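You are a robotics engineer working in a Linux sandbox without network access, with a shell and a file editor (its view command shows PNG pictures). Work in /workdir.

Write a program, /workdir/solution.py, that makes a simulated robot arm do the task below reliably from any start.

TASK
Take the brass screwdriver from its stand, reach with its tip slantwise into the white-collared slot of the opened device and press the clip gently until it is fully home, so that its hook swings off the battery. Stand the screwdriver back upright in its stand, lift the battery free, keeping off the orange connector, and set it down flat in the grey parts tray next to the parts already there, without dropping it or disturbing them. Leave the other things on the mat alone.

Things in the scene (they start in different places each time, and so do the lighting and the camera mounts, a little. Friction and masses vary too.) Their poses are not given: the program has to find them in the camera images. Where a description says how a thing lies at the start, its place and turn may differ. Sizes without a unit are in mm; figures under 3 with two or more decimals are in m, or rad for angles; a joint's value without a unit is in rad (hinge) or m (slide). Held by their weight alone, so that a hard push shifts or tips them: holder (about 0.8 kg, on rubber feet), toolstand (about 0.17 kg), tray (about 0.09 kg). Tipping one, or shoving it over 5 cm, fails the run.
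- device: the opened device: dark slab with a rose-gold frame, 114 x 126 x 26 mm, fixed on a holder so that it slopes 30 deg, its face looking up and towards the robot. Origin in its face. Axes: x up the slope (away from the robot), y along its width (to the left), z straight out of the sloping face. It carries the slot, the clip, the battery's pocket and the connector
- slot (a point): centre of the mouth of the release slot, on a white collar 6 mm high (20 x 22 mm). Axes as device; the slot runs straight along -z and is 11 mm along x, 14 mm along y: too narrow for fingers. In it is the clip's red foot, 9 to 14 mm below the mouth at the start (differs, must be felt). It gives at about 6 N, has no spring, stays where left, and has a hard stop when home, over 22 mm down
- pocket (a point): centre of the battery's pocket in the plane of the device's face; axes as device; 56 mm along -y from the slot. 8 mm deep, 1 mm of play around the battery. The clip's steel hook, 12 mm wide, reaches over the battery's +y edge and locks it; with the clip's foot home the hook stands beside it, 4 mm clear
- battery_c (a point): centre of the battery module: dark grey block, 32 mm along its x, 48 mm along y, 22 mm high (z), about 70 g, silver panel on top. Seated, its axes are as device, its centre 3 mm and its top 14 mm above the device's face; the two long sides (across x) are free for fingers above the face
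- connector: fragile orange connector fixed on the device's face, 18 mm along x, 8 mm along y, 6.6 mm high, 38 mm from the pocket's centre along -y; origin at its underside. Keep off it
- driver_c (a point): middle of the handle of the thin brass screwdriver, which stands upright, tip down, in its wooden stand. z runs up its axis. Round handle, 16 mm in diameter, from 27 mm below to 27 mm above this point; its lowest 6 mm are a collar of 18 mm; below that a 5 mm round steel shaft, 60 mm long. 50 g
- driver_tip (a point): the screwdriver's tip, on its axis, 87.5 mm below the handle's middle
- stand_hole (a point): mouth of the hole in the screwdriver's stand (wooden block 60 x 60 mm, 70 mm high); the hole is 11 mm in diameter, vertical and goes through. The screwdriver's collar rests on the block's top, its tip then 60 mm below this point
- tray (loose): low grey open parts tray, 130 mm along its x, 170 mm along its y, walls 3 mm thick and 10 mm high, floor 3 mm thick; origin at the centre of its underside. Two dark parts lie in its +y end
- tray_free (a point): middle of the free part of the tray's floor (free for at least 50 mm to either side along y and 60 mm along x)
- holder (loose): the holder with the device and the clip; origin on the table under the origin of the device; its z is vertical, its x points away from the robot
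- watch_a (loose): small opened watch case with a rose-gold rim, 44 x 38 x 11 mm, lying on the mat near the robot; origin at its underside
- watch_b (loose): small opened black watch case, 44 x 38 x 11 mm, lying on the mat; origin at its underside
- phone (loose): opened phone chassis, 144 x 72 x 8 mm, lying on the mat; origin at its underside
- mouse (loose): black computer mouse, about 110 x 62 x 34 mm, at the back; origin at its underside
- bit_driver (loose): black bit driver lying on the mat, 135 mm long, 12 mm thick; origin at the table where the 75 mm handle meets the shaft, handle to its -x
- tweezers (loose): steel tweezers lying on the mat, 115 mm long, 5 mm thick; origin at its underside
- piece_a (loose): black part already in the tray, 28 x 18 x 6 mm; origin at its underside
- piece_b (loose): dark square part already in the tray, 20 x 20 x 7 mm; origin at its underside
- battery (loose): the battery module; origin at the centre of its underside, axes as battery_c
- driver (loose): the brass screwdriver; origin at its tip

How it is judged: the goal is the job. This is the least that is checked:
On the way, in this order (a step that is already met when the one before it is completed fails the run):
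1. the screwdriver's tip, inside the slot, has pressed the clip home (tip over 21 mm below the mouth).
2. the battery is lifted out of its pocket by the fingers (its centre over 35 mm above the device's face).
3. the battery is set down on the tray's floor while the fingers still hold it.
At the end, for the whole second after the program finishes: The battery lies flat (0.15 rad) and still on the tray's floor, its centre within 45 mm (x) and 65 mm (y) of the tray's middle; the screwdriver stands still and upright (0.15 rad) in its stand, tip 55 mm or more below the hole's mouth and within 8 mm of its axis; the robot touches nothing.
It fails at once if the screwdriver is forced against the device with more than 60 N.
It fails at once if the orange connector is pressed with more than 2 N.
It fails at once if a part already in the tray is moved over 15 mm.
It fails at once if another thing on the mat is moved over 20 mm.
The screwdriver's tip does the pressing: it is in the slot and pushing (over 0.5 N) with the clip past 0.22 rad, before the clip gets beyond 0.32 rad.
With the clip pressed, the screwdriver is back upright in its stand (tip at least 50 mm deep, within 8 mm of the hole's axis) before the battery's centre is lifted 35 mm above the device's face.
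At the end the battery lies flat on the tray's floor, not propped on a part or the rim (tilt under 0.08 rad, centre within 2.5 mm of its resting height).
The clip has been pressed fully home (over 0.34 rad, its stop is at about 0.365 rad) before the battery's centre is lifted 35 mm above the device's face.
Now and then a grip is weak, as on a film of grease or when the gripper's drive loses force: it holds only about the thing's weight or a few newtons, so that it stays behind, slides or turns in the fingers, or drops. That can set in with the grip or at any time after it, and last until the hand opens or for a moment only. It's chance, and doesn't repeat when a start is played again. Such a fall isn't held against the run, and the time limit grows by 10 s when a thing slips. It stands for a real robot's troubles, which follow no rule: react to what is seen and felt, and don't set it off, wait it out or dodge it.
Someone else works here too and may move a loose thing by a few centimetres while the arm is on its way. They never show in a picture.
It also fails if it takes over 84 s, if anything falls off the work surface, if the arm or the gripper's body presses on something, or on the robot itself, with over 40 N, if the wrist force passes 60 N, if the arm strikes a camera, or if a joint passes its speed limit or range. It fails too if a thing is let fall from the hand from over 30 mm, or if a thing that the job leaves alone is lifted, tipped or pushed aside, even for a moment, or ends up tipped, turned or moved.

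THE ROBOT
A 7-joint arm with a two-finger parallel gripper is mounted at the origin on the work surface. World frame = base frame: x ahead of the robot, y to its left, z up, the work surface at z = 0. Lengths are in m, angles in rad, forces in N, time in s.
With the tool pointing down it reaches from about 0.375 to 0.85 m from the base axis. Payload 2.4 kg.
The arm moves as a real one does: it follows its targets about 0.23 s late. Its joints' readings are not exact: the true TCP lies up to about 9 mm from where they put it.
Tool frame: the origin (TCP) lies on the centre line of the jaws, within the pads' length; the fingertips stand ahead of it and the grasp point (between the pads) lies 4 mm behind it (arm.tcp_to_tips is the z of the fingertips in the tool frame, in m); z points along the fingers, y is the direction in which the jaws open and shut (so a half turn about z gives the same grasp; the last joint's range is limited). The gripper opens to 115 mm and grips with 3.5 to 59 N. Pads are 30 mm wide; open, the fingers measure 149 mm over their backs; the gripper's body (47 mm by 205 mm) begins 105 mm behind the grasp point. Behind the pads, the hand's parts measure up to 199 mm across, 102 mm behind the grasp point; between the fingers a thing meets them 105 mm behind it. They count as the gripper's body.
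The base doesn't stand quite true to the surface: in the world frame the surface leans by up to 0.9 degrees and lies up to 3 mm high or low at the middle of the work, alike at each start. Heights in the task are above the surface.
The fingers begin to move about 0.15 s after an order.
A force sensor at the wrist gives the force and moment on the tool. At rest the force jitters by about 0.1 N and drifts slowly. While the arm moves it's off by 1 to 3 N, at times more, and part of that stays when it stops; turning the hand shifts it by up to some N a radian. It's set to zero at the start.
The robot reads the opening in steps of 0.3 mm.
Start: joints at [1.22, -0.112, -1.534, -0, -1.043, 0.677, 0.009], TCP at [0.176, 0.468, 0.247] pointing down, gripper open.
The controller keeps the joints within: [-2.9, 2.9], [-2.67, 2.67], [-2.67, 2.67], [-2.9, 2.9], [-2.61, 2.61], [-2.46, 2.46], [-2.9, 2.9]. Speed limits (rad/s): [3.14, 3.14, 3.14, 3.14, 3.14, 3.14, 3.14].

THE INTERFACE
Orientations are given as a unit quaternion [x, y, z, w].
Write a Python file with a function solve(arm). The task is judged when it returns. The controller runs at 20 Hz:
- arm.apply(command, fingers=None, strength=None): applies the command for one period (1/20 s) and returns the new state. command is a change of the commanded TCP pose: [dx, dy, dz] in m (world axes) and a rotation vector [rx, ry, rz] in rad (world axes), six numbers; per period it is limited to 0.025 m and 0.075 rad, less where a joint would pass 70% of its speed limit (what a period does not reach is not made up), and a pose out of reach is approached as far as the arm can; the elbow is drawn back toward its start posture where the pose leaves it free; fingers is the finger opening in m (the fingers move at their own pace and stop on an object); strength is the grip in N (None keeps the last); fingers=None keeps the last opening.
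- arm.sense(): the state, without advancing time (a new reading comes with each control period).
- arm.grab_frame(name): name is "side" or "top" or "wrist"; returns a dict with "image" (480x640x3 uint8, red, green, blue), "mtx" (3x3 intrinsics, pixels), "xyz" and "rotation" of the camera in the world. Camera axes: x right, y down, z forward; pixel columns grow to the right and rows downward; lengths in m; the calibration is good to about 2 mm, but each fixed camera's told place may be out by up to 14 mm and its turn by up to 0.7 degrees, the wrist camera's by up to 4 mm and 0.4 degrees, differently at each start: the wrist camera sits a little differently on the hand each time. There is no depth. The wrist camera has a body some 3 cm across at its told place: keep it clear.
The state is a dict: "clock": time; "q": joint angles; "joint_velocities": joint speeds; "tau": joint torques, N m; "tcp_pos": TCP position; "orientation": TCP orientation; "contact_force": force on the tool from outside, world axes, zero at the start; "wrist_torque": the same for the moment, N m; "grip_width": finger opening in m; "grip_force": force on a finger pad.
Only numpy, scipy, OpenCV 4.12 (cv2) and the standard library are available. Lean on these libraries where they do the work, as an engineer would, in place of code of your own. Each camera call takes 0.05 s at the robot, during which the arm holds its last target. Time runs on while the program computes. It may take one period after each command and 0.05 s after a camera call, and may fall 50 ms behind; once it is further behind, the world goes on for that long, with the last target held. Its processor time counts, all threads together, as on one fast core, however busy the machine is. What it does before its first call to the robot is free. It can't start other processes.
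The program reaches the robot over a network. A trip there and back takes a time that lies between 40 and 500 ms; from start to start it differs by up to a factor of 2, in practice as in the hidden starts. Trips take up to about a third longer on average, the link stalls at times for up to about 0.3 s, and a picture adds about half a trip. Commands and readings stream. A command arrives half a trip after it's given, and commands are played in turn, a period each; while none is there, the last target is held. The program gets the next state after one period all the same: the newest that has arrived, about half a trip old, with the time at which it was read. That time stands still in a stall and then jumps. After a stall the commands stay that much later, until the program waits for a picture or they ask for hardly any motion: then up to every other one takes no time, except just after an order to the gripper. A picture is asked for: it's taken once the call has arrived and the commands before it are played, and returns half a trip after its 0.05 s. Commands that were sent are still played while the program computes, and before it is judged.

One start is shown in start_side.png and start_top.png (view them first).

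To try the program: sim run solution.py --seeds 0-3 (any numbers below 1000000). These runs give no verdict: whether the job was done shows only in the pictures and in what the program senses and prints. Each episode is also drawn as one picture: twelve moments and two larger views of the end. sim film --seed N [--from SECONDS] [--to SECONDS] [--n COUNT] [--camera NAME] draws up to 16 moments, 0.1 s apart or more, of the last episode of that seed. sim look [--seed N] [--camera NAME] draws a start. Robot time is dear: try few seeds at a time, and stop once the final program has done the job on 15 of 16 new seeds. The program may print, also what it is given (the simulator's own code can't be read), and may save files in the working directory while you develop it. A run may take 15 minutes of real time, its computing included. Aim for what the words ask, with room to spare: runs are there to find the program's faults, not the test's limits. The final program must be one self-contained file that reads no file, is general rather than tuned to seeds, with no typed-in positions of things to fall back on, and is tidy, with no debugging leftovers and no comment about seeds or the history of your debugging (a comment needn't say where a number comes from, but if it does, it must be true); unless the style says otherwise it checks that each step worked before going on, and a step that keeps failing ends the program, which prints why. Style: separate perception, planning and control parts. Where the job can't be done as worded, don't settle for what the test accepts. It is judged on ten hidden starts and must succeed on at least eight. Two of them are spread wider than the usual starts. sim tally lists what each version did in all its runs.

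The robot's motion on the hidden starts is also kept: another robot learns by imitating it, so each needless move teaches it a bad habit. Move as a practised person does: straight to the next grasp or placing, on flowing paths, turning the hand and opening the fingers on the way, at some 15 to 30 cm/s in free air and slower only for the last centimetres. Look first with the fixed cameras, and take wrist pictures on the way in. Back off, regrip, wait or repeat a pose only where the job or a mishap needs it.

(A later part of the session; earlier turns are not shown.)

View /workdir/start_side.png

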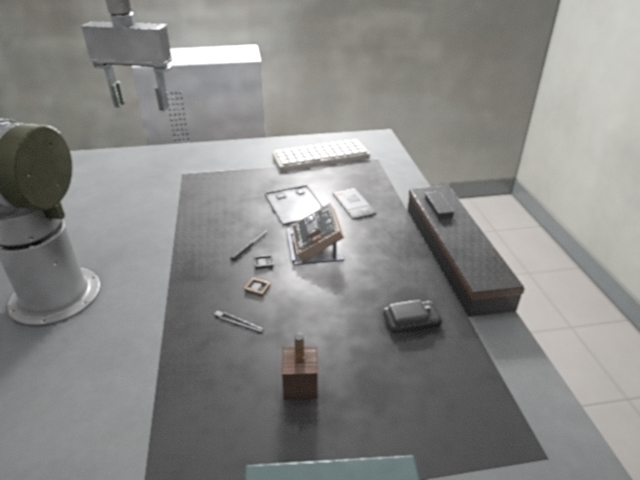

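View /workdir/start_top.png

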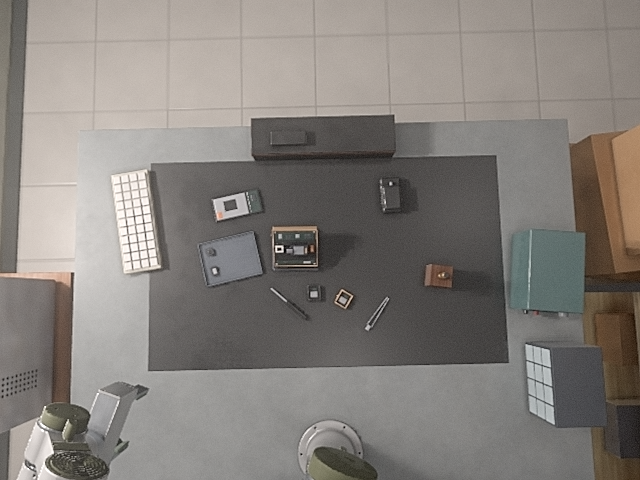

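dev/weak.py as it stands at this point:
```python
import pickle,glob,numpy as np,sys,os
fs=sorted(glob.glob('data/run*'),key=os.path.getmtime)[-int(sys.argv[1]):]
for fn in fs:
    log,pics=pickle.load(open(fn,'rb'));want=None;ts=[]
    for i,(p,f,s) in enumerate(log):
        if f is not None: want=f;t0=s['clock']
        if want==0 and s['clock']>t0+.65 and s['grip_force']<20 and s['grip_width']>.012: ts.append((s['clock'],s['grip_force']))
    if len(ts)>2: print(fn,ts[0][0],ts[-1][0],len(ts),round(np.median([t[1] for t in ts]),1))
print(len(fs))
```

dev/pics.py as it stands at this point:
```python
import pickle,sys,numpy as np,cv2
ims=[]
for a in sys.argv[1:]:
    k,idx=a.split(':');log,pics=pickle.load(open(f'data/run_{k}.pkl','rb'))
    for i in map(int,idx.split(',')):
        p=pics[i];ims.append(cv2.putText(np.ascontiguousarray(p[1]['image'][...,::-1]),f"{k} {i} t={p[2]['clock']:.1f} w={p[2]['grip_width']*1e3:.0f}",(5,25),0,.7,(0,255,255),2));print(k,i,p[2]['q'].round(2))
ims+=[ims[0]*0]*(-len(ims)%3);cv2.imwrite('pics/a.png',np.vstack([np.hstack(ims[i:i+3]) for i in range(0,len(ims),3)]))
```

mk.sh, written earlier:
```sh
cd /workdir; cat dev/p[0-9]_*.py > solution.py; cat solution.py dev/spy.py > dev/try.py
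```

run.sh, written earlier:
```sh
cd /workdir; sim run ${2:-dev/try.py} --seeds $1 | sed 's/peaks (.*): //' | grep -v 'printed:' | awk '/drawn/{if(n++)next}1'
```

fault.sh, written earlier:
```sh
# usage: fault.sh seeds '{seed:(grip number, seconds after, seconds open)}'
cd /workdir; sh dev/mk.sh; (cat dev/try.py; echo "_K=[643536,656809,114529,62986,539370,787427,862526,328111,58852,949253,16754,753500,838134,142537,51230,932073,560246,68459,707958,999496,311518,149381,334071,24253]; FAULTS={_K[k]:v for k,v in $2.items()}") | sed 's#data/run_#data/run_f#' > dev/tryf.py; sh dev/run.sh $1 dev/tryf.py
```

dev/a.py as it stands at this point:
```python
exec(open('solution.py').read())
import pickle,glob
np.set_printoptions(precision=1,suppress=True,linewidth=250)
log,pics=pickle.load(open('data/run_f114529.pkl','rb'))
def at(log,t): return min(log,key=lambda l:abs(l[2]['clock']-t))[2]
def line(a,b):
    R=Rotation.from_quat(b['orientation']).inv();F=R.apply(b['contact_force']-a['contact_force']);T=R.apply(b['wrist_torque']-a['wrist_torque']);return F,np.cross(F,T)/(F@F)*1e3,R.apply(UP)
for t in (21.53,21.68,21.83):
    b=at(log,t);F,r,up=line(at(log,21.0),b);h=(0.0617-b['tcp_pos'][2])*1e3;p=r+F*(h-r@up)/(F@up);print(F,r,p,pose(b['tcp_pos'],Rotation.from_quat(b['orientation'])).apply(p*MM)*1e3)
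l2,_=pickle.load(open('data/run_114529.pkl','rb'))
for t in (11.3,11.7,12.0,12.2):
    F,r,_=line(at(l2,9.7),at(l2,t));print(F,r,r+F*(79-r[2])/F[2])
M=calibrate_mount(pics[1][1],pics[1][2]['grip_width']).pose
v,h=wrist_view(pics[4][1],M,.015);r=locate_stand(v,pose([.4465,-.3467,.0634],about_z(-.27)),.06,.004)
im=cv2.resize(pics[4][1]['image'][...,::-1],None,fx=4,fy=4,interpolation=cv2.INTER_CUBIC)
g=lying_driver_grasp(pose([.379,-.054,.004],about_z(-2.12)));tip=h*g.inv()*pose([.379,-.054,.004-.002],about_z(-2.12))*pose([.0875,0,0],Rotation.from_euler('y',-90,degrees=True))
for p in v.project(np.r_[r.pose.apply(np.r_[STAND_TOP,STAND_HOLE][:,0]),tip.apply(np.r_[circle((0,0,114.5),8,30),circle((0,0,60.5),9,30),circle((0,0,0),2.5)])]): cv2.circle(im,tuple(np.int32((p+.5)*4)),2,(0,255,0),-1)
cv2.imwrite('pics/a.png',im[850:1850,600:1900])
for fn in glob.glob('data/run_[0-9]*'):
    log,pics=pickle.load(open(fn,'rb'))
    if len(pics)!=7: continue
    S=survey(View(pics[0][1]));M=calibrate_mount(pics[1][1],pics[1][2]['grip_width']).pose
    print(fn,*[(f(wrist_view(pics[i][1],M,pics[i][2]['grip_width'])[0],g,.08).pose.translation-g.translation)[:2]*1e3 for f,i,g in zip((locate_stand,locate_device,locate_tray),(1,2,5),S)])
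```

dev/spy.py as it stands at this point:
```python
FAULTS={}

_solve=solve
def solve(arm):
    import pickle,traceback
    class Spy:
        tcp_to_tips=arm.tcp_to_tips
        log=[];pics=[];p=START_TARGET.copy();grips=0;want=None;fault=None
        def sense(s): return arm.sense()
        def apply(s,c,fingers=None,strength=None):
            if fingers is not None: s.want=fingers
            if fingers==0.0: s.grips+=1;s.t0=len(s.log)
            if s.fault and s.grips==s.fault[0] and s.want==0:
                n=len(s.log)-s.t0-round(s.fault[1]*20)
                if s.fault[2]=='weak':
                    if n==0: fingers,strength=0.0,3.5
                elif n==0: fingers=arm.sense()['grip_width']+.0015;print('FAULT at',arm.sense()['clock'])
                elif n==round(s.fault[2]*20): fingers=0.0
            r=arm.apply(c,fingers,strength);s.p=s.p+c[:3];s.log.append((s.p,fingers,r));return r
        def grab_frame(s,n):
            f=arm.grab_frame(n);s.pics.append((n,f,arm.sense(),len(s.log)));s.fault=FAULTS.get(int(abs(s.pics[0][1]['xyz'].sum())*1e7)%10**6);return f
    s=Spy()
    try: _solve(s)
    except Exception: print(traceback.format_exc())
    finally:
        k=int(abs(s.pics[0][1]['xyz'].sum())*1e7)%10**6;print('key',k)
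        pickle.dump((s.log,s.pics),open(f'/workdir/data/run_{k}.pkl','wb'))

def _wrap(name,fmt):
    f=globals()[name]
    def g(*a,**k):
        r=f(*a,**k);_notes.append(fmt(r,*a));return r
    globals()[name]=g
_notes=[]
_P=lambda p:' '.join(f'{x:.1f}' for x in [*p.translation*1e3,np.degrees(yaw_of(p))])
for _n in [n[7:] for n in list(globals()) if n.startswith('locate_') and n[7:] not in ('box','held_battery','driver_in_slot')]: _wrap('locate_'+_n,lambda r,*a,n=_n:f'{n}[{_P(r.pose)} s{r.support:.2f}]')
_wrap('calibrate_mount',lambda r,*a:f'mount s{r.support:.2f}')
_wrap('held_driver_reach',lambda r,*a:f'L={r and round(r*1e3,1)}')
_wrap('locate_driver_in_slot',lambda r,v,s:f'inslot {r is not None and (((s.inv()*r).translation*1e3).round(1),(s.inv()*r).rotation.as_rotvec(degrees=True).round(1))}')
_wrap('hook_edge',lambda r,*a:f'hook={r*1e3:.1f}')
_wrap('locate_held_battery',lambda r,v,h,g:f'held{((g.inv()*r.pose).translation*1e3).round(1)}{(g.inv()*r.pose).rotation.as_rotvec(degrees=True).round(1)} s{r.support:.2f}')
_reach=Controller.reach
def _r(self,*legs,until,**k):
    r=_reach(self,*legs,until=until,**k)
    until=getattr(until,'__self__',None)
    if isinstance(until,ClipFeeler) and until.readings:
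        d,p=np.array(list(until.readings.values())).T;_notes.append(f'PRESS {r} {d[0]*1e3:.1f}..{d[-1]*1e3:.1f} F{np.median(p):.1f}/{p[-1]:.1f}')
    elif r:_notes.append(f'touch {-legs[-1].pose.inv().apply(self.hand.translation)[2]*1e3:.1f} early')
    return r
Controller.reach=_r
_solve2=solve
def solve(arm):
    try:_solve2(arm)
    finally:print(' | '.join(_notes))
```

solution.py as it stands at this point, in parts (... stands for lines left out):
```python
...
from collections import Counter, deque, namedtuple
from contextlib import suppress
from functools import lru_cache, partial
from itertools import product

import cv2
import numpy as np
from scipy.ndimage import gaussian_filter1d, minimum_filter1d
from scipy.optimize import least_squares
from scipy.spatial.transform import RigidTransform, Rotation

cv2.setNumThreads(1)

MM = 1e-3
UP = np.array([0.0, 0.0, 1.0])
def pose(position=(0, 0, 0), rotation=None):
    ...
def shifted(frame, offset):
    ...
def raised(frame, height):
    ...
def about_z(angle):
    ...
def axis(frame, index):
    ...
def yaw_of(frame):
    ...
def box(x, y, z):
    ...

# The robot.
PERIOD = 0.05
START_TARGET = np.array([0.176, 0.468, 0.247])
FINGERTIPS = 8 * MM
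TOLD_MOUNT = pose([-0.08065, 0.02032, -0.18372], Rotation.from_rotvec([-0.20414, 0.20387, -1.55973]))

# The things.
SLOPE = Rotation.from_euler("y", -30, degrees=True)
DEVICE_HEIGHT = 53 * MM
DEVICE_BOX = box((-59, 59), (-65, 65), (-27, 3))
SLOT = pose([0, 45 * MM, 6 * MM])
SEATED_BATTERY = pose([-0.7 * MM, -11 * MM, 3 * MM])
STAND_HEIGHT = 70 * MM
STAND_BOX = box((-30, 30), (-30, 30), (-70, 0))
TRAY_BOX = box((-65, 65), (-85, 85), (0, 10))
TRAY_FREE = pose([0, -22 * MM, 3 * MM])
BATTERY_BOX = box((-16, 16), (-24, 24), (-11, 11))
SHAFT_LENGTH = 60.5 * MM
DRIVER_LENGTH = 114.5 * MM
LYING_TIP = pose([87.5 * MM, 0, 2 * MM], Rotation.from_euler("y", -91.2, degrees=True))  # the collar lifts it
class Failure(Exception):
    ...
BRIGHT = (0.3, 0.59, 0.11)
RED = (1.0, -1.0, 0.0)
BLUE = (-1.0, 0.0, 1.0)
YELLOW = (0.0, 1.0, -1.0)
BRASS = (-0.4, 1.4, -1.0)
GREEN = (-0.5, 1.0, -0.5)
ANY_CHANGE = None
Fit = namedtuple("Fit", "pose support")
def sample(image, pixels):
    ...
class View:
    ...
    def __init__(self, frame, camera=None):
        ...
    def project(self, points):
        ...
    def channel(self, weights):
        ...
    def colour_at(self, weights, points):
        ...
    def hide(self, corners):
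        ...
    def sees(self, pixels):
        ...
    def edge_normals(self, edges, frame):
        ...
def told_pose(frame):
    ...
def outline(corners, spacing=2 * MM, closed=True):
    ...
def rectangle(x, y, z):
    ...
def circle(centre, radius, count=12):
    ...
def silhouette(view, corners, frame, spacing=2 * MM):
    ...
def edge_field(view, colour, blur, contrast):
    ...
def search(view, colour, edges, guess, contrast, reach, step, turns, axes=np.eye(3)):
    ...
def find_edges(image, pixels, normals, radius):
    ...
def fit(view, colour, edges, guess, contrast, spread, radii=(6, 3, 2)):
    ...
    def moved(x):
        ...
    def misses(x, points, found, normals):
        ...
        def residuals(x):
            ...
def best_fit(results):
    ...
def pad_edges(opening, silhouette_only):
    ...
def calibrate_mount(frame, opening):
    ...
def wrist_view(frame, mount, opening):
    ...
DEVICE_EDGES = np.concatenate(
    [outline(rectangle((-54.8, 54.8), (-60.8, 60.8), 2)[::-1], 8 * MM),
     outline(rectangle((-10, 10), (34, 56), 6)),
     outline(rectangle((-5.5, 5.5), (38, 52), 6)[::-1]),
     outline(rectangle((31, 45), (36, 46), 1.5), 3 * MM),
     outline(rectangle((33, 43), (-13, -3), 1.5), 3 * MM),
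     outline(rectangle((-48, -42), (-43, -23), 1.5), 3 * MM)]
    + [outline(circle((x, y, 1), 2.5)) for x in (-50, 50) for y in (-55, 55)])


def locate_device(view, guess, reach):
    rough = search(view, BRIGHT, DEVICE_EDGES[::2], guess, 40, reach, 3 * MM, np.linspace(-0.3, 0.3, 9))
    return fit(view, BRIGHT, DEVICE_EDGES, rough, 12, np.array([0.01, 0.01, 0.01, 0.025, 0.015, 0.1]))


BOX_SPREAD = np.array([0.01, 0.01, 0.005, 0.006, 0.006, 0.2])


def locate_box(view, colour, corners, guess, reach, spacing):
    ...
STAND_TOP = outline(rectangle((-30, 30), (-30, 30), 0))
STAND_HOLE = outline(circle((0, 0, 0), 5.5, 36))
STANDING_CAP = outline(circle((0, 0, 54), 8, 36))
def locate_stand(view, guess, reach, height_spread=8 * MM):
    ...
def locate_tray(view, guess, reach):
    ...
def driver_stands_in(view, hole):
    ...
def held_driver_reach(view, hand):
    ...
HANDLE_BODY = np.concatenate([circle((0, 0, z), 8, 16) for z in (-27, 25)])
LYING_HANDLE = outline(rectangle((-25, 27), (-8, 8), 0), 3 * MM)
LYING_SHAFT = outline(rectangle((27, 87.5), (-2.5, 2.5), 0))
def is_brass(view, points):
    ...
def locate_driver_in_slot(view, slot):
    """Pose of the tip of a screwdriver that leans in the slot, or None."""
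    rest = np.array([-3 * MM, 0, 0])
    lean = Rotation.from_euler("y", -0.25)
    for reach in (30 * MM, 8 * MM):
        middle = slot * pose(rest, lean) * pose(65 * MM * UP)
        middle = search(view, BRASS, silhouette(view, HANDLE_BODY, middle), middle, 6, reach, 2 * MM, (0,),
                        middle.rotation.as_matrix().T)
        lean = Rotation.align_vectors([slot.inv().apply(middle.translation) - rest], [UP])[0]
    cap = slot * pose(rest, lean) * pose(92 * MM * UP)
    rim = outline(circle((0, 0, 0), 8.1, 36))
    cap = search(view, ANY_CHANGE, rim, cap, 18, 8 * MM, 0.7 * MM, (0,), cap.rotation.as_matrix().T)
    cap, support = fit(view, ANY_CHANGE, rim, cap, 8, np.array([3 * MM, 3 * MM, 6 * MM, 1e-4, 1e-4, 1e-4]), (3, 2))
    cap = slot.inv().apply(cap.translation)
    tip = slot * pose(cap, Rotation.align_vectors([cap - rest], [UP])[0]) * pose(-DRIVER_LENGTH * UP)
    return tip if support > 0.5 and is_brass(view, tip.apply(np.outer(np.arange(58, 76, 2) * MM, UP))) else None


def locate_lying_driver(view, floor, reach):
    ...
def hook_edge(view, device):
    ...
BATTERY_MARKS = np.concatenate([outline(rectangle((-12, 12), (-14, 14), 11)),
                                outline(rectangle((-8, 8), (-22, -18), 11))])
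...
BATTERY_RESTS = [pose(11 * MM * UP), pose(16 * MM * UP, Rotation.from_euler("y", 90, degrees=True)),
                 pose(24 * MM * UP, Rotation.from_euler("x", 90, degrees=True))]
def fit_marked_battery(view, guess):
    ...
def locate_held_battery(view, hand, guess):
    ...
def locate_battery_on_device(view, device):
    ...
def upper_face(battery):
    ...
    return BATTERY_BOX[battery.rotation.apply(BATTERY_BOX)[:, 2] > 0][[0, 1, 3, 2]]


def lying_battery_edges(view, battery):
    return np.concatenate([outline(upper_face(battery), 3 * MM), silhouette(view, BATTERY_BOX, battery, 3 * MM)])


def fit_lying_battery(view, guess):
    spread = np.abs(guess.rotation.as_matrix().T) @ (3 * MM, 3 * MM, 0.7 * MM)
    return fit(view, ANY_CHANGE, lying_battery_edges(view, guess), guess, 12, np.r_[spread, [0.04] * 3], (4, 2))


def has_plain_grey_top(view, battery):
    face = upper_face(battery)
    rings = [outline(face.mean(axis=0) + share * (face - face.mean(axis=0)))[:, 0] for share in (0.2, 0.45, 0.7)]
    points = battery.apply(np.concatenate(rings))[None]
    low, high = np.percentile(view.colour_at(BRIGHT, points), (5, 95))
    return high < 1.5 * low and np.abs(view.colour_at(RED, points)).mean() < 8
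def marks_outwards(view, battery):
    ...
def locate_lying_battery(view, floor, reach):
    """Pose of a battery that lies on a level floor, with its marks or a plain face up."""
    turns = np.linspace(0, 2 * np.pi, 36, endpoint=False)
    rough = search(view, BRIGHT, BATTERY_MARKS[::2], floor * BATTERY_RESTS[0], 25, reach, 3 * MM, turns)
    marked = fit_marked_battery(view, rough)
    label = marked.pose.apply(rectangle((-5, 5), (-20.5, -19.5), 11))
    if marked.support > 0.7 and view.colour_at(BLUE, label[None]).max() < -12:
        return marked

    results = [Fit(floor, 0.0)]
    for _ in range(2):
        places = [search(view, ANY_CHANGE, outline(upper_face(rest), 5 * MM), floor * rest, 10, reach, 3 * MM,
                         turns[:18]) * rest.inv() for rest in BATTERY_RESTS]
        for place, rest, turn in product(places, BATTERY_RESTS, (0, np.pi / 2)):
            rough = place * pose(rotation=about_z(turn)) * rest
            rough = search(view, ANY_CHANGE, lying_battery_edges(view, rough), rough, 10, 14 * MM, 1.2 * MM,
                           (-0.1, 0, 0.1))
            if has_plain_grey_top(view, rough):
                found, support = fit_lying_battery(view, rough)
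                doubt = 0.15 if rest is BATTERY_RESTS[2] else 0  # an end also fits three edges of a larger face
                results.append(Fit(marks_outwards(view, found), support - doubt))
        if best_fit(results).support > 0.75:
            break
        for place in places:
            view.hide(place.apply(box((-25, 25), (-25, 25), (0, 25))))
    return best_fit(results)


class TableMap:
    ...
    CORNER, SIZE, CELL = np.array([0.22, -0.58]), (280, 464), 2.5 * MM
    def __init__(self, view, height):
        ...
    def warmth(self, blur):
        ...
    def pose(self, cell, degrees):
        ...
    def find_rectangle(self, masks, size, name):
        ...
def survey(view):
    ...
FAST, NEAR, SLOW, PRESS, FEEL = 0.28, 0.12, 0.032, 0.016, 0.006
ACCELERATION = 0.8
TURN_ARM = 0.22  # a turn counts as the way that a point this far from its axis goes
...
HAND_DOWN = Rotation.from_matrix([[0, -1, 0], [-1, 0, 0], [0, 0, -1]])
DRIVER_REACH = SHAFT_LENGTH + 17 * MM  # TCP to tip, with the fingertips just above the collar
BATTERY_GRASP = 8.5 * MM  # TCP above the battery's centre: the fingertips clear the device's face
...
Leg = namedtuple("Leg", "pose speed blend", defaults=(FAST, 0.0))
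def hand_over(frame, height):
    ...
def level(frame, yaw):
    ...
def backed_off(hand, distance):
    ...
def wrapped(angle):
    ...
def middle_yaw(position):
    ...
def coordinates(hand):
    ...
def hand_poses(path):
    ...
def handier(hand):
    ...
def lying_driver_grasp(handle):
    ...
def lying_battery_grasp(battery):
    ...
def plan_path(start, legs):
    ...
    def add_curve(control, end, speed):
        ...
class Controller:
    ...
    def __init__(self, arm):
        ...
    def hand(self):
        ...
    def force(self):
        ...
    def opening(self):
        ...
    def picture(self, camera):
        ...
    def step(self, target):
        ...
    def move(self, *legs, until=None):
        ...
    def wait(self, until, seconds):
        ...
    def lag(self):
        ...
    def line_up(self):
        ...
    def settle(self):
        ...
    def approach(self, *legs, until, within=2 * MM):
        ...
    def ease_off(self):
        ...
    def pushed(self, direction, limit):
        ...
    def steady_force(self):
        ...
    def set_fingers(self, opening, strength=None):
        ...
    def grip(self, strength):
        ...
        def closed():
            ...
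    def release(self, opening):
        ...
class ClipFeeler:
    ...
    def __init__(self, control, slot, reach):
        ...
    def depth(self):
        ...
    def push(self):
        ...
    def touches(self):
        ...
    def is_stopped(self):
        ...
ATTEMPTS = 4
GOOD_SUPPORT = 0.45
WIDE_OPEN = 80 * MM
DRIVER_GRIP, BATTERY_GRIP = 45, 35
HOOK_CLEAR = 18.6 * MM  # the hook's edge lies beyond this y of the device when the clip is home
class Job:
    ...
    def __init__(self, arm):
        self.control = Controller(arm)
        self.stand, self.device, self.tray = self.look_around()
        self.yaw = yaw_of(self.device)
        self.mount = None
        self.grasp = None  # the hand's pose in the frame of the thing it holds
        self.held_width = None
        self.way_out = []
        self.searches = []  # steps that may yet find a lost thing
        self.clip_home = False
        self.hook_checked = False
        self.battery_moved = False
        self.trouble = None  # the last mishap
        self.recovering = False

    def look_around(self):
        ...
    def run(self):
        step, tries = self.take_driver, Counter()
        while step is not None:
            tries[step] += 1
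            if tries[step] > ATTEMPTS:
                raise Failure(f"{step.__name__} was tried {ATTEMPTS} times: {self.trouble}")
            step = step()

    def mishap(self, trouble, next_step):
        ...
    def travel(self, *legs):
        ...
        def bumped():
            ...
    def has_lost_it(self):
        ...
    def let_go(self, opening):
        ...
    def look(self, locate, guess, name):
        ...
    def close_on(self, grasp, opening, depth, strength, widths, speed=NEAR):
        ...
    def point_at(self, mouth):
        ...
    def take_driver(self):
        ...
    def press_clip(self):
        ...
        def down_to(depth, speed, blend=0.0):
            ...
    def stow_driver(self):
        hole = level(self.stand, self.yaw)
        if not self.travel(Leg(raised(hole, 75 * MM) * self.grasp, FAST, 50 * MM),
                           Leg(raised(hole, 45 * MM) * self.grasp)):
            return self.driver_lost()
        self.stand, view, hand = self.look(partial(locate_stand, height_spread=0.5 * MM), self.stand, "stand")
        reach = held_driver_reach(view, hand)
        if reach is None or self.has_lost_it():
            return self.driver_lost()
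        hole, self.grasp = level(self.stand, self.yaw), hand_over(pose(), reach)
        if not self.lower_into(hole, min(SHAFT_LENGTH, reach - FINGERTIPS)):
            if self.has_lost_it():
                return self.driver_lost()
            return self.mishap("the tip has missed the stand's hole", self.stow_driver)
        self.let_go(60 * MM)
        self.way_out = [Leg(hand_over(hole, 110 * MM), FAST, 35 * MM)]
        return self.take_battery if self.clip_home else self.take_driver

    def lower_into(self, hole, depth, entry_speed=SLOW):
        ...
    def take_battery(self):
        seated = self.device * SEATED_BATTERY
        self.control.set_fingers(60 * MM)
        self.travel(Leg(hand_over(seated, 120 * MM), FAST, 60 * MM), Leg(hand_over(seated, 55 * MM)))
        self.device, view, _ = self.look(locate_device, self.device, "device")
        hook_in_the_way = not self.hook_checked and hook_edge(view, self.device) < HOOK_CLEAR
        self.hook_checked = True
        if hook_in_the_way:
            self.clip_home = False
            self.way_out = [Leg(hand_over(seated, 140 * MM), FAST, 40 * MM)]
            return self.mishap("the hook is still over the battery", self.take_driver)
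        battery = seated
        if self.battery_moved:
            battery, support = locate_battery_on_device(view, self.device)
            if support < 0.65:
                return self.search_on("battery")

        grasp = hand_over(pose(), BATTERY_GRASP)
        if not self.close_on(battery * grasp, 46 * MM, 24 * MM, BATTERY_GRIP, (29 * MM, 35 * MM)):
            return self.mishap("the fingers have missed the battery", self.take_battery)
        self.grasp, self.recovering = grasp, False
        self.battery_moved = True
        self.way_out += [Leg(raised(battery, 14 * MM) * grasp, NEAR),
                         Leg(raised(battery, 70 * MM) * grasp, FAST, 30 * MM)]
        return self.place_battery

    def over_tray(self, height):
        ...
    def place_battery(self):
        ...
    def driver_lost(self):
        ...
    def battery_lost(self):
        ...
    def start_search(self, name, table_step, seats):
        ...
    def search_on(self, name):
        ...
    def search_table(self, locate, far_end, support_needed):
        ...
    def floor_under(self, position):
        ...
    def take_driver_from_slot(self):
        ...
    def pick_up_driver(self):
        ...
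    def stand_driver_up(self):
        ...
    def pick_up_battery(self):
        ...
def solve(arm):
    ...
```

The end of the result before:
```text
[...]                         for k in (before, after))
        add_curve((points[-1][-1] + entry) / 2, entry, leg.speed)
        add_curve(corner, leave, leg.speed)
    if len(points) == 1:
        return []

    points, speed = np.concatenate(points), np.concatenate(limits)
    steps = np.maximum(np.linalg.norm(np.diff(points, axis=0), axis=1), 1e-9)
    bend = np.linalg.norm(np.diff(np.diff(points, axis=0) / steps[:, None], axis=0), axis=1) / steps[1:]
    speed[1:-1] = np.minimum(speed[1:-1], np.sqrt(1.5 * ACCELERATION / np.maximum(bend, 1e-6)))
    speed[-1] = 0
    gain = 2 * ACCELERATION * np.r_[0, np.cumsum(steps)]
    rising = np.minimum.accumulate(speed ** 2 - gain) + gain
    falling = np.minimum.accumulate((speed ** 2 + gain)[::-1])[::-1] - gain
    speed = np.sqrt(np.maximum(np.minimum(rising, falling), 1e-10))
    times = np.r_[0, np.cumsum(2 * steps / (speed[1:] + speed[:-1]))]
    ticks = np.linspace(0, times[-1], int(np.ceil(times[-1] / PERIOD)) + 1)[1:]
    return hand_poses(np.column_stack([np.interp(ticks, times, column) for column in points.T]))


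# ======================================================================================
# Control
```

```bash
cd /workdir; sed -i 's/gaussian_filter1d, minimum_filter1d/gaussian_filter1d/; s/^START_TARGET = .*/START_TARGET = np.array([0.176, 0.468, 0.247])  # the TCP target at the start, which the commands add to/; s/^SEATED_BATTERY = .*/SEATED_BATTERY = pose([-0.7 * MM, -11 * MM, 3 * MM])  # it rests against the lower wall of its pocket/; s/^# The things\./# The things: their sizes, and places in their own frames./' dev/p0_head.py
sed -i 's/^FAST, NEAR, SLOW, PRESS, FEEL = .*/FAST, NEAR, SLOW, PRESS, FEEL = 0.28, 0.12, 0.032, 0.016, 0.006  # speeds, from free air to feeling for a stop/' dev/p3_plan.py
sed -i 's/Controller.reach/Controller.approach/' dev/spy.py; sh dev/mk.sh
cat > dev/t9.py <<'E'
exec(open('solution.py').read())
import pickle,glob,time
rng=np.random.default_rng(0);R={0:[],1:[],2:[]}
for fn in sorted(glob.glob('data/run_[0-9]*')):
    log,pics=pickle.load(open(fn,'rb'))
    if len(pics)!=7: continue
    S=survey(View(pics[0][1]));M=calibrate_mount(pics[1][1],pics[1][2]['grip_width']).pose
    for i,k in ((1,0),(2,1),(3,0),(4,1),(5,2)):
        f=(locate_stand,locate_device,locate_tray)[k];v=wrist_view(pics[i][1],M,pics[i][2]['grip_width'])[0];g0=shifted(S[k],[0,0,-.004*(i>1)]);ref=f(v,g0,.06).pose
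        for j in range(5):
            g=pose([*(ref.translation[:2]+rng.uniform(-.045,.045,2)),g0.translation[2]],about_z(yaw_of(ref)+rng.uniform(-1,1)*(.6,.25,.4)[k])*(SLOPE if k==1 else about_z(0)))
            t=time.process_time();r=f(v,g,.06);e=(r.pose.translation-ref.translation)*1e3;R[k].append([np.hypot(*e[:2]),abs(e[2]),r.support,time.process_time()-t])
            if np.hypot(*e[:2])>2 or r.support<.5: print(fn,i,e.round(1),round(r.support,2))
for k in R: print(k,len(R[k]),np.percentile(R[k],[0,50,95,100],axis=0).round(2).T.tolist())
E
OMP_NUM_THREADS=1 python3 dev/t9.py
```

```text
data/run_68459.pkl 5 [ 2.2  6.4 -1.4] 0.59
0 170 [[0.0, 0.01, 0.3, 1.0], [0.0, 0.03, 0.58, 1.34], [0.58, 0.85, 0.94, 0.98], [0.06, 0.08, 0.1, 0.12]]
1 170 [[0.0, 0.01, 0.03, 0.05], [0.0, 0.01, 0.04, 0.07], [0.86, 0.97, 1.0, 1.0], [0.04, 0.05, 0.06, 0.1]]
2 85 [[0.0, 0.01, 0.02, 6.81], [0.0, 0.02, 0.06, 1.41], [0.59, 0.93, 1.0, 1.0], [0.03, 0.04, 0.06, 0.08]]
```

```bash
cd /workdir; (cat dev/try.py; cat <<'E'
_sv=survey
def survey(v):
    r=list(_sv(v));g=np.random.default_rng(int(abs(v.camera.translation.sum())*1e7));k=g.integers(3);a=g.uniform(0,6.3)
    r[k]=shifted(r[k],[.035*np.cos(a),.035*np.sin(a),0]);print('offset',k,round(a,1));return r
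E
) > dev/trym.py; sh dev/run.sh 1012,1028,1063,1025,1046,1058 dev/trym.py; sh dev/fault.sh 5-6 '{5:(2,1.5,0.3),6:(2,1.5,0.2)}'
```

```text
seed 1012: ran (25.68 s, 0.3 s of it while the program computed)
  {'wrist_N': 13.32, 'joint_speed': 0.46}
    offset 1 2.3
    Done: the screwdriver is in its stand and the battery lies in the tray.
    key 943449
    mount s0.66 | stand[634.5 187.9 64.2 -13.6 s0.82] | device[666.4 40.5 45.7 12.3 s0.72] | L=81.4 | PRESS True 16.7..30.4 F6.6/10.2 | stand[631.1 187.4 62.8 -13.7 s0.81] | L=80.6 | touch 5.3 early | device[666.4 43.5 45.6 12.3 s0.98] | hook=19.5 | tray[464.5 -295.3 -6.0 -0.6 s1.00] | held[-0.   2.6 -1.5][-1.2  0.  -0.1] s0.94 | touch 15.9 early
seed 1028: ran (31.63 s, 0.32 s of it while the program computed)
  {'wrist_N': 13.86, 'joint_speed': 0.32}
    offset 0 1.3
    Done: the screwdriver is in its stand and the battery lies in the tray.
    key 665924
    mount s0.80 | stand[431.6 -396.9 64.0 -10.7 s0.92] | device[610.4 81.5 48.9 -10.8 s0.99] | L=80.9 | PRESS True 17.3..30.3 F5.9/8.8 | stand[429.1 -395.0 61.5 -8.8 s0.71] | L=79.8 | touch 7.1 early | device[611.1 82.9 48.0 -11.0 s0.97] | hook=19.8 | tray[476.3 350.3 -5.4 -9.2 s0.69] | held[ 0.3  3.1 -3.7][-0.5 -0.5  0.2] s0.89 | touch 15.2 early
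seed 1063: ran (28.85 s, 0.26 s of it while the program computed)
  {'wrist_N': 18.29, 'joint_speed': 0.37}
    offset 2 4.5
    Done: the screwdriver is in its stand and the battery lies in the tray.
    key 797199
    mount s0.75 | stand[633.3 -161.2 61.4 -79.7 s0.94] | device[577.1 79.4 46.0 15.4 s0.97] | L=77.5 | PRESS True 15.5..28.6 F5.3/9.8 | stand[630.2 -159.8 61.1 -79.6 s0.80] | L=77.6 | touch 7.1 early | device[577.8 80.5 45.8 15.4 s0.97] | hook=20.0 | tray[628.0 290.4 -7.8 -0.6 s0.91] | held[ 0.2  0.4 -0.8][-0.7  0.4  0.2] s0.84 | touch 16.0 early
seed 1025: ran (26.52 s, 0.21 s of it while the program computed)
  {'wrist_N': 11.01, 'joint_speed': 0.31}
    offset 1 1.3
    Done: the screwdriver is in its stand and the battery lies in the tray.
    key 752542
    mount s0.70 | stand[530.3 399.5 65.1 15.9 s0.85] | device[628.3 91.0 49.9 -8.2 s0.81] | L=79.3 | PRESS True 20.3..32.7 F5.7/8.3 | stand[528.8 399.1 64.2 15.7 s0.82] | L=76.3 | touch 5.5 early | device[627.8 93.1 47.7 -8.3 s1.00] | hook=19.8 | tray[587.3 -226.8 -7.6 -13.0 s0.99] | held[-0.   1.8 -3.2][-2.1  2.1 -0. ] s0.86 | touch 14.3 early
seed 1046: ran (28.85 s, 0.22 s of it while the program computed)
  {'wrist_N': 14.87, 'joint_speed': 0.29}
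    offset 1 3.5
    Done: the screwdriver is in its stand and the battery lies in the tray.
    key 308376
    mount s0.76 | stand[533.1 315.2 63.9 3.4 s0.71] | device[595.9 -49.6 45.8 -1.1 s0.99] | L=83.4 | PRESS True 20.0..33.1 F5.7/9.6 | stand[530.8 316.5 59.1 3.3 s0.68] | L=83.6 | touch 5.5 early | device[597.4 -47.9 42.9 -1.6 s0.84] | hook=19.2 | tray[579.3 -351.6 -8.0 -7.5 s0.99] | held[ 0.2  2.8 -0.9][-1.3 -0.2 -0.1] s0.90 | touch 15.4 early
seed 1058: ran (27.41 s, 0.32 s of it while the program computed)
  {'wrist_N': 13.83, 'joint_speed': 0.28}
    offset 1 5.7
    Done: the screwdriver is in its stand and the battery lies in the tray.
    key 755071
    mount s0.82 | stand[504.4 279.6 64.9 -13.4 s0.91] | device[661.6 -80.7 45.5 9.6 s0.91] | L=79.8 | PRESS True 16.9..31.1 F5.8/10.1 | stand[502.6 278.8 63.0 -13.0 s0.85] | L=79.8 | touch 6.4 early | device[664.1 -80.2 45.3 9.0 s1.00] | hook=19.8 | tray[519.1 -287.1 -6.3 10.1 s0.90] | held[-0.  -0.2 -1.7][-0.6  0.8 -0.6] s0.87 | touch 16.2 early
seed 1012 drawn, picture: /workdir/pics/film_84_1012.png
6 run
seed 5: ran (61.64 s, 2.85 s of it while the program computed)
  {'wrist_N': 14.17, 'joint_speed': 0.46}
    FAULT at 24.2417
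    25.6 s: the battery has slipped out of the fingers
    43.7 s: the battery does not lie where it was set down
    Done: the screwdriver is in its stand and the battery lies in the tray.
    key 787427
    mount s0.66 | stand[517.5 -318.9 62.8 -12.1 s0.87] | device[625.9 77.2 48.2 -7.2 s0.99] | L=77.1 | PRESS True 12.9..27.2 F6.1/10.2 | stand[515.1 -317.3 63.1 -12.0 s0.79] | L=76.9 | touch 7.3 early | device[626.1 78.4 47.2 -7.3 s0.99] | hook=19.5 | lying_battery[470.0 178.3 12.5 93.0 s0.75] | lying_battery[468.4 180.4 9.3 87.9 s0.83] | tray[402.1 339.8 -5.0 13.7 s0.00] | tray[409.3 348.0 -5.3 13.7 s0.31] | tray[408.5 346.7 0.7 13.5 s0.99] | held[-15.6  -0.6   3.2][ -0.7 -25.8   0.3] s0.44 | touch 13.9 early | lying_battery[409.6 329.1 7.0 -96.6 s0.74] | lying_battery[410.1 327.9 7.1 -96.9 s0.88] | tray[405.7 347.4 -3.5 13.7 s0.95] | held[ 0.7 -0.4  2.7][6.  1.9 1.4] s0.46 | touch 10.3 early
seed 6: ran (40.13 s, 0.38 s of it while the program computed)
  {'wrist_N': 14.0, 'joint_speed': 0.42}
    FAULT at 23.2333
    24.4 s: the battery has slipped out of the fingers
    Done: the screwdriver is in its stand and the battery lies in the tray.
    key 862526
    mount s0.76 | stand[580.8 -222.9 62.4 16.0 s0.89] | device[647.9 47.5 47.8 -4.1 s0.98] | L=79.6 | PRESS True 16.1..29.8 F6.4/9.3 | stand[578.3 -222.2 61.5 16.1 s0.85] | L=78.8 | touch 6.5 early | device[649.5 48.8 46.3 -4.8 s0.97] | hook=19.8 | lying_battery[537.6 148.9 5.6 -67.0 s0.93] | lying_battery[536.8 151.1 4.5 -67.5 s0.95] | tray[518.0 250.7 -4.8 17.0 s0.99] | held[0.2 1.6 1.6][-1.   0.2 -4. ] s0.92 | touch 12.5 early
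seed 5 drawn, picture: /workdir/pics/film_86_5.png
2 run
```

```bash
cd /workdir; cat > dev/a.py <<'E'
import pickle,sys,numpy as np
from scipy.spatial.transform import Rotation as R
np.set_printoptions(precision=1,suppress=True)
for k in sys.argv[1:]:
    log,pics=pickle.load(open(f'data/run_{k}.pkl','rb'));o=[]
    for i,(p,f,s) in enumerate(log):
        if f==0.0:
            j=next(j for j in range(i,len(log)) if log[j][2]['grip_force']>1);s=log[j][2]
            o+=[R.from_quat(s['orientation']).inv().apply(p-s['tcp_pos'])*1e3,'F%.0f'%max(np.linalg.norm(l[2]['contact_force']) for l in log[i:j+10])]
    print(k,*o)
E
python3 dev/a.py 943449 665924 797199 752542 308376 755071; python3 dev/weak.py 8; python3 dev/pics.py f787427:6,7,9,10 665924:4,5 >/dev/null
```

View /workdir/pics/a.png

```text
943449 [-1.   0.5  0.1] F2 [-0.3  1.7  0.2] F3
665924 [-0.2  0.4  0. ] F2 [ 0.1 -0.  -0. ] F3
797199 [-0.5  0.3 -0.1] F2 [-0.1  0.3 -0.1] F4
752542 [ 0.2  0.2 -0.1] F2 [0.1 0.  0. ] F5
308376 [ 0.1  0.2 -0.1] F2 [-0.2  0.3 -0.1] F4
755071 [-0.2  0.4 -0.1] F2 [-0.3  1.2  0.1] F5
data/run_665924.pkl 25.4417 25.6833 6 1.9
data/run_f787427.pkl 23.4417 23.7333 7 1.5
8
```

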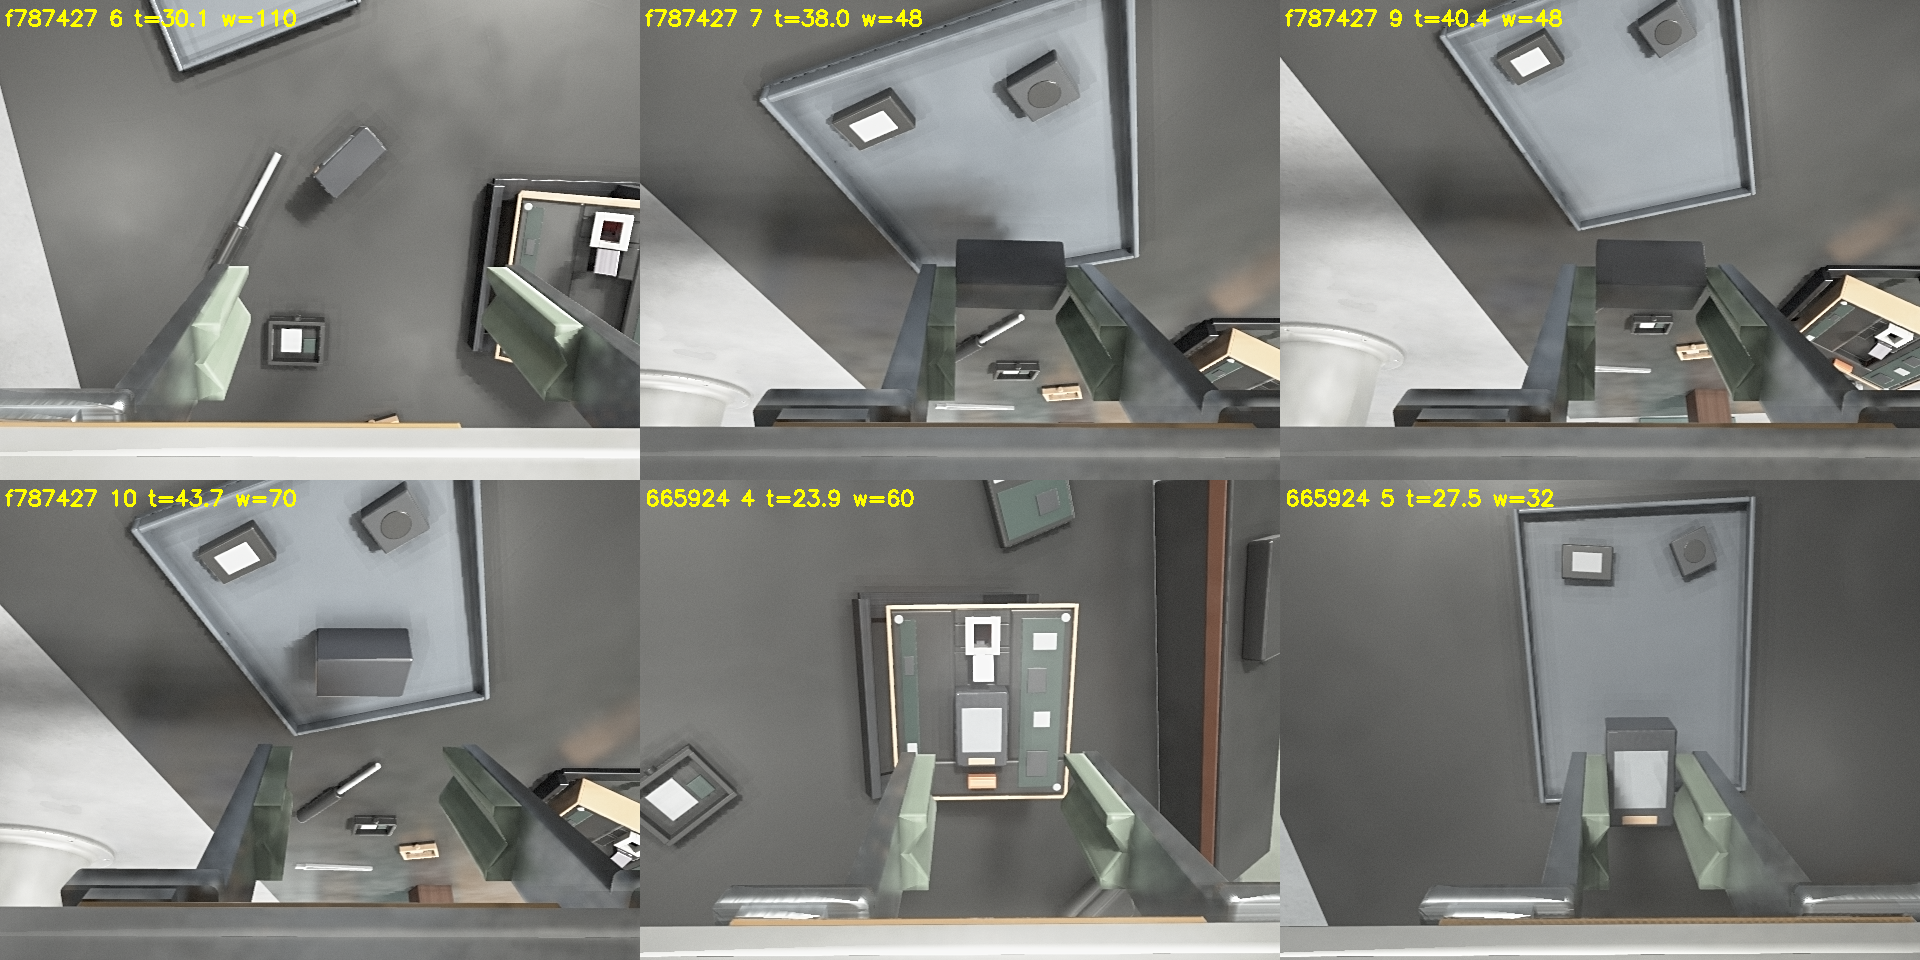

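```bash
cd /workdir; python3 - <<'E'
def rep(s,a,b):
    assert a in s,a
    return s.replace(a,b)
s=open('dev/p2_things.py').read()
s=rep(s,'''def fit_lying_battery(view, guess):
    spread = np.abs(guess.rotation.as_matrix().T) @ (3 * MM, 3 * MM, 0.7 * MM)
    return fit(view, ANY_CHANGE, lying_battery_edges(view, guess), guess, 12, np.r_[spread, [0.04] * 3], (4, 2))
''','''def fit_lying_battery(view, guess):
    """Pose of a battery that lies the same way up as the guess, and close to it."""
    near = search(view, ANY_CHANGE, lying_battery_edges(view, guess), guess, 10, 14 * MM, 1.2 * MM, (-0.1, 0, 0.1))
    spread = np.abs(near.rotation.as_matrix().T) @ (3 * MM, 3 * MM, 0.7 * MM)
    return fit(view, ANY_CHANGE, lying_battery_edges(view, near), near, 12, np.r_[spread, [0.04] * 3], (4, 2))
''')
a=s.index("            rough = place * pose(rotation=about_z(turn)) * rest");b=s.index("                doubt =")
s=s[:a]+'''            found, support = fit_lying_battery(view, place * pose(rotation=about_z(turn)) * rest)
            if has_plain_grey_top(view, found):
'''+s[b:]
s=rep(s,"def locate_device(view, guess, reach):\n",'def locate_device(view, guess, reach):\n    """Pose of the middle of the device\'s face, if it is within reach of the guess."""\n')
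s=rep(s,"    rest = np.array([-3 * MM, 0, 0])\n","    rest = np.array([-3 * MM, 0, 0])  # where the shaft leans on the mouth's lower edge\n")
open('dev/p2_things.py','w').write(s)
s=open('dev/p5_job.py').read()
s=rep(s,"""        step, tries = self.take_driver, Counter()
        while step is not None:
            tries[step] += 1
            if tries[step] > ATTEMPTS:""","""        step, tries = self.take_driver, Counter()
        while step is not None:
            tries[step] += 1
            if tries[step] > ATTEMPTS:""")
s=rep(s,"        self.clip_home = False\n        self.hook_checked","        self.hole_misses = 0\n        self.clip_home = False\n        self.hook_checked")
s=rep(s,"""        hole, self.grasp = level(self.stand, self.yaw), hand_over(pose(), reach)
""","""        aim = (0, 3 * MM, -3 * MM)[self.hole_misses % 3]  # along the camera's line of sight, where it judges worst
        hole, self.grasp = level(self.stand, self.yaw) * pose([0, aim, 0]), hand_over(pose(), reach)
""")
s=rep(s,"""            return self.mishap("the tip has missed the stand's hole", self.stow_driver)""","""            self.hole_misses += 1
            return self.mishap("the tip has missed the stand's hole", self.stow_driver)""")
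open('dev/p5_job.py','w').write(s)
E
sh dev/mk.sh; awk 'length>120' solution.py | wc -l; sh dev/run.sh 2000-2015 solution.py
```

```text
1
seed 2000: ran (26.04 s, 0.18 s of it while the program computed)
  {'wrist_N': 17.54, 'joint_speed': 0.27}
    Done: the screwdriver is in its stand and the battery lies in the tray.
seed 2001: ran (28.35 s, 0.17 s of it while the program computed)
  {'wrist_N': 22.48, 'joint_speed': 0.34}
    Done: the screwdriver is in its stand and the battery lies in the tray.
seed 2002: ran (26.52 s, 0.31 s of it while the program computed)
  {'wrist_N': 14.03, 'joint_speed': 0.26}
    Done: the screwdriver is in its stand and the battery lies in the tray.
seed 2003: ran (26.54 s, 0.3 s of it while the program computed)
  {'wrist_N': 17.81, 'joint_speed': 0.44}
    Done: the screwdriver is in its stand and the battery lies in the tray.
seed 2004: ran (28.93 s, 0.33 s of it while the program computed)
  {'wrist_N': 15.84, 'joint_speed': 0.27}
    Done: the screwdriver is in its stand and the battery lies in the tray.
seed 2005: ran (26.41 s, 0.33 s of it while the program computed)
  {'wrist_N': 16.83, 'joint_speed': 0.33}
    Done: the screwdriver is in its stand and the battery lies in the tray.
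seed 2006: ran (37.99 s, 0.42 s of it while the program computed)
  {'wrist_N': 30.76, 'joint_speed': 0.29}
    17.7 s: the tip has missed the stand's hole
    21.0 s: the tip has missed the stand's hole
    Done: the screwdriver is in its stand and the battery lies in the tray.
seed 2007: ran (27.82 s, 0.28 s of it while the program computed)
  {'wrist_N': 13.67, 'joint_speed': 0.27}
    Done: the screwdriver is in its stand and the battery lies in the tray.
seed 2008: ran (29.12 s, 0.16 s of it while the program computed)
  {'wrist_N': 19.22, 'joint_speed': 0.38}
    Done: the screwdriver is in its stand and the battery lies in the tray.
seed 2009: ran (26.52 s, 0.3 s of it while the program computed)
  {'wrist_N': 16.55, 'joint_speed': 0.23}
    Done: the screwdriver is in its stand and the battery lies in the tray.
seed 2010: ran (24.92 s, 0.33 s of it while the program computed)
  {'wrist_N': 12.59, 'joint_speed': 0.33}
    Done: the screwdriver is in its stand and the battery lies in the tray.
seed 2011: ran (25.77 s, 0.27 s of it while the program computed)
  {'wrist_N': 13.56, 'joint_speed': 0.29}
    Done: the screwdriver is in its stand and the battery lies in the tray.
seed 2012: ran (25.03 s, 0.33 s of it while the program computed)
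  {'wrist_N': 11.14, 'joint_speed': 0.25}
    Done: the screwdriver is in its stand and the battery lies in the tray.
seed 2013: ran (26.52 s, 0.26 s of it while the program computed)
  {'wrist_N': 20.93, 'joint_speed': 0.36}
    Done: the screwdriver is in its stand and the battery lies in the tray.
seed 2014: ran (27.21 s, 0.25 s of it while the program computed)
  {'wrist_N': 11.4, 'joint_speed': 0.28}
    Done: the screwdriver is in its stand and the battery lies in the tray.
seed 2015: ran (32.7 s, 0.34 s of it while the program computed)
  {'wrist_N': 13.37, 'joint_speed': 0.32}
    19.8 s: the fingers have missed the battery
    23.2 s: the fingers have missed the battery
    Done: the screwdriver is in its stand and the battery lies in the tray.
seed 2000 drawn, picture: /workdir/pics/film_102_2000.png
16 run
```

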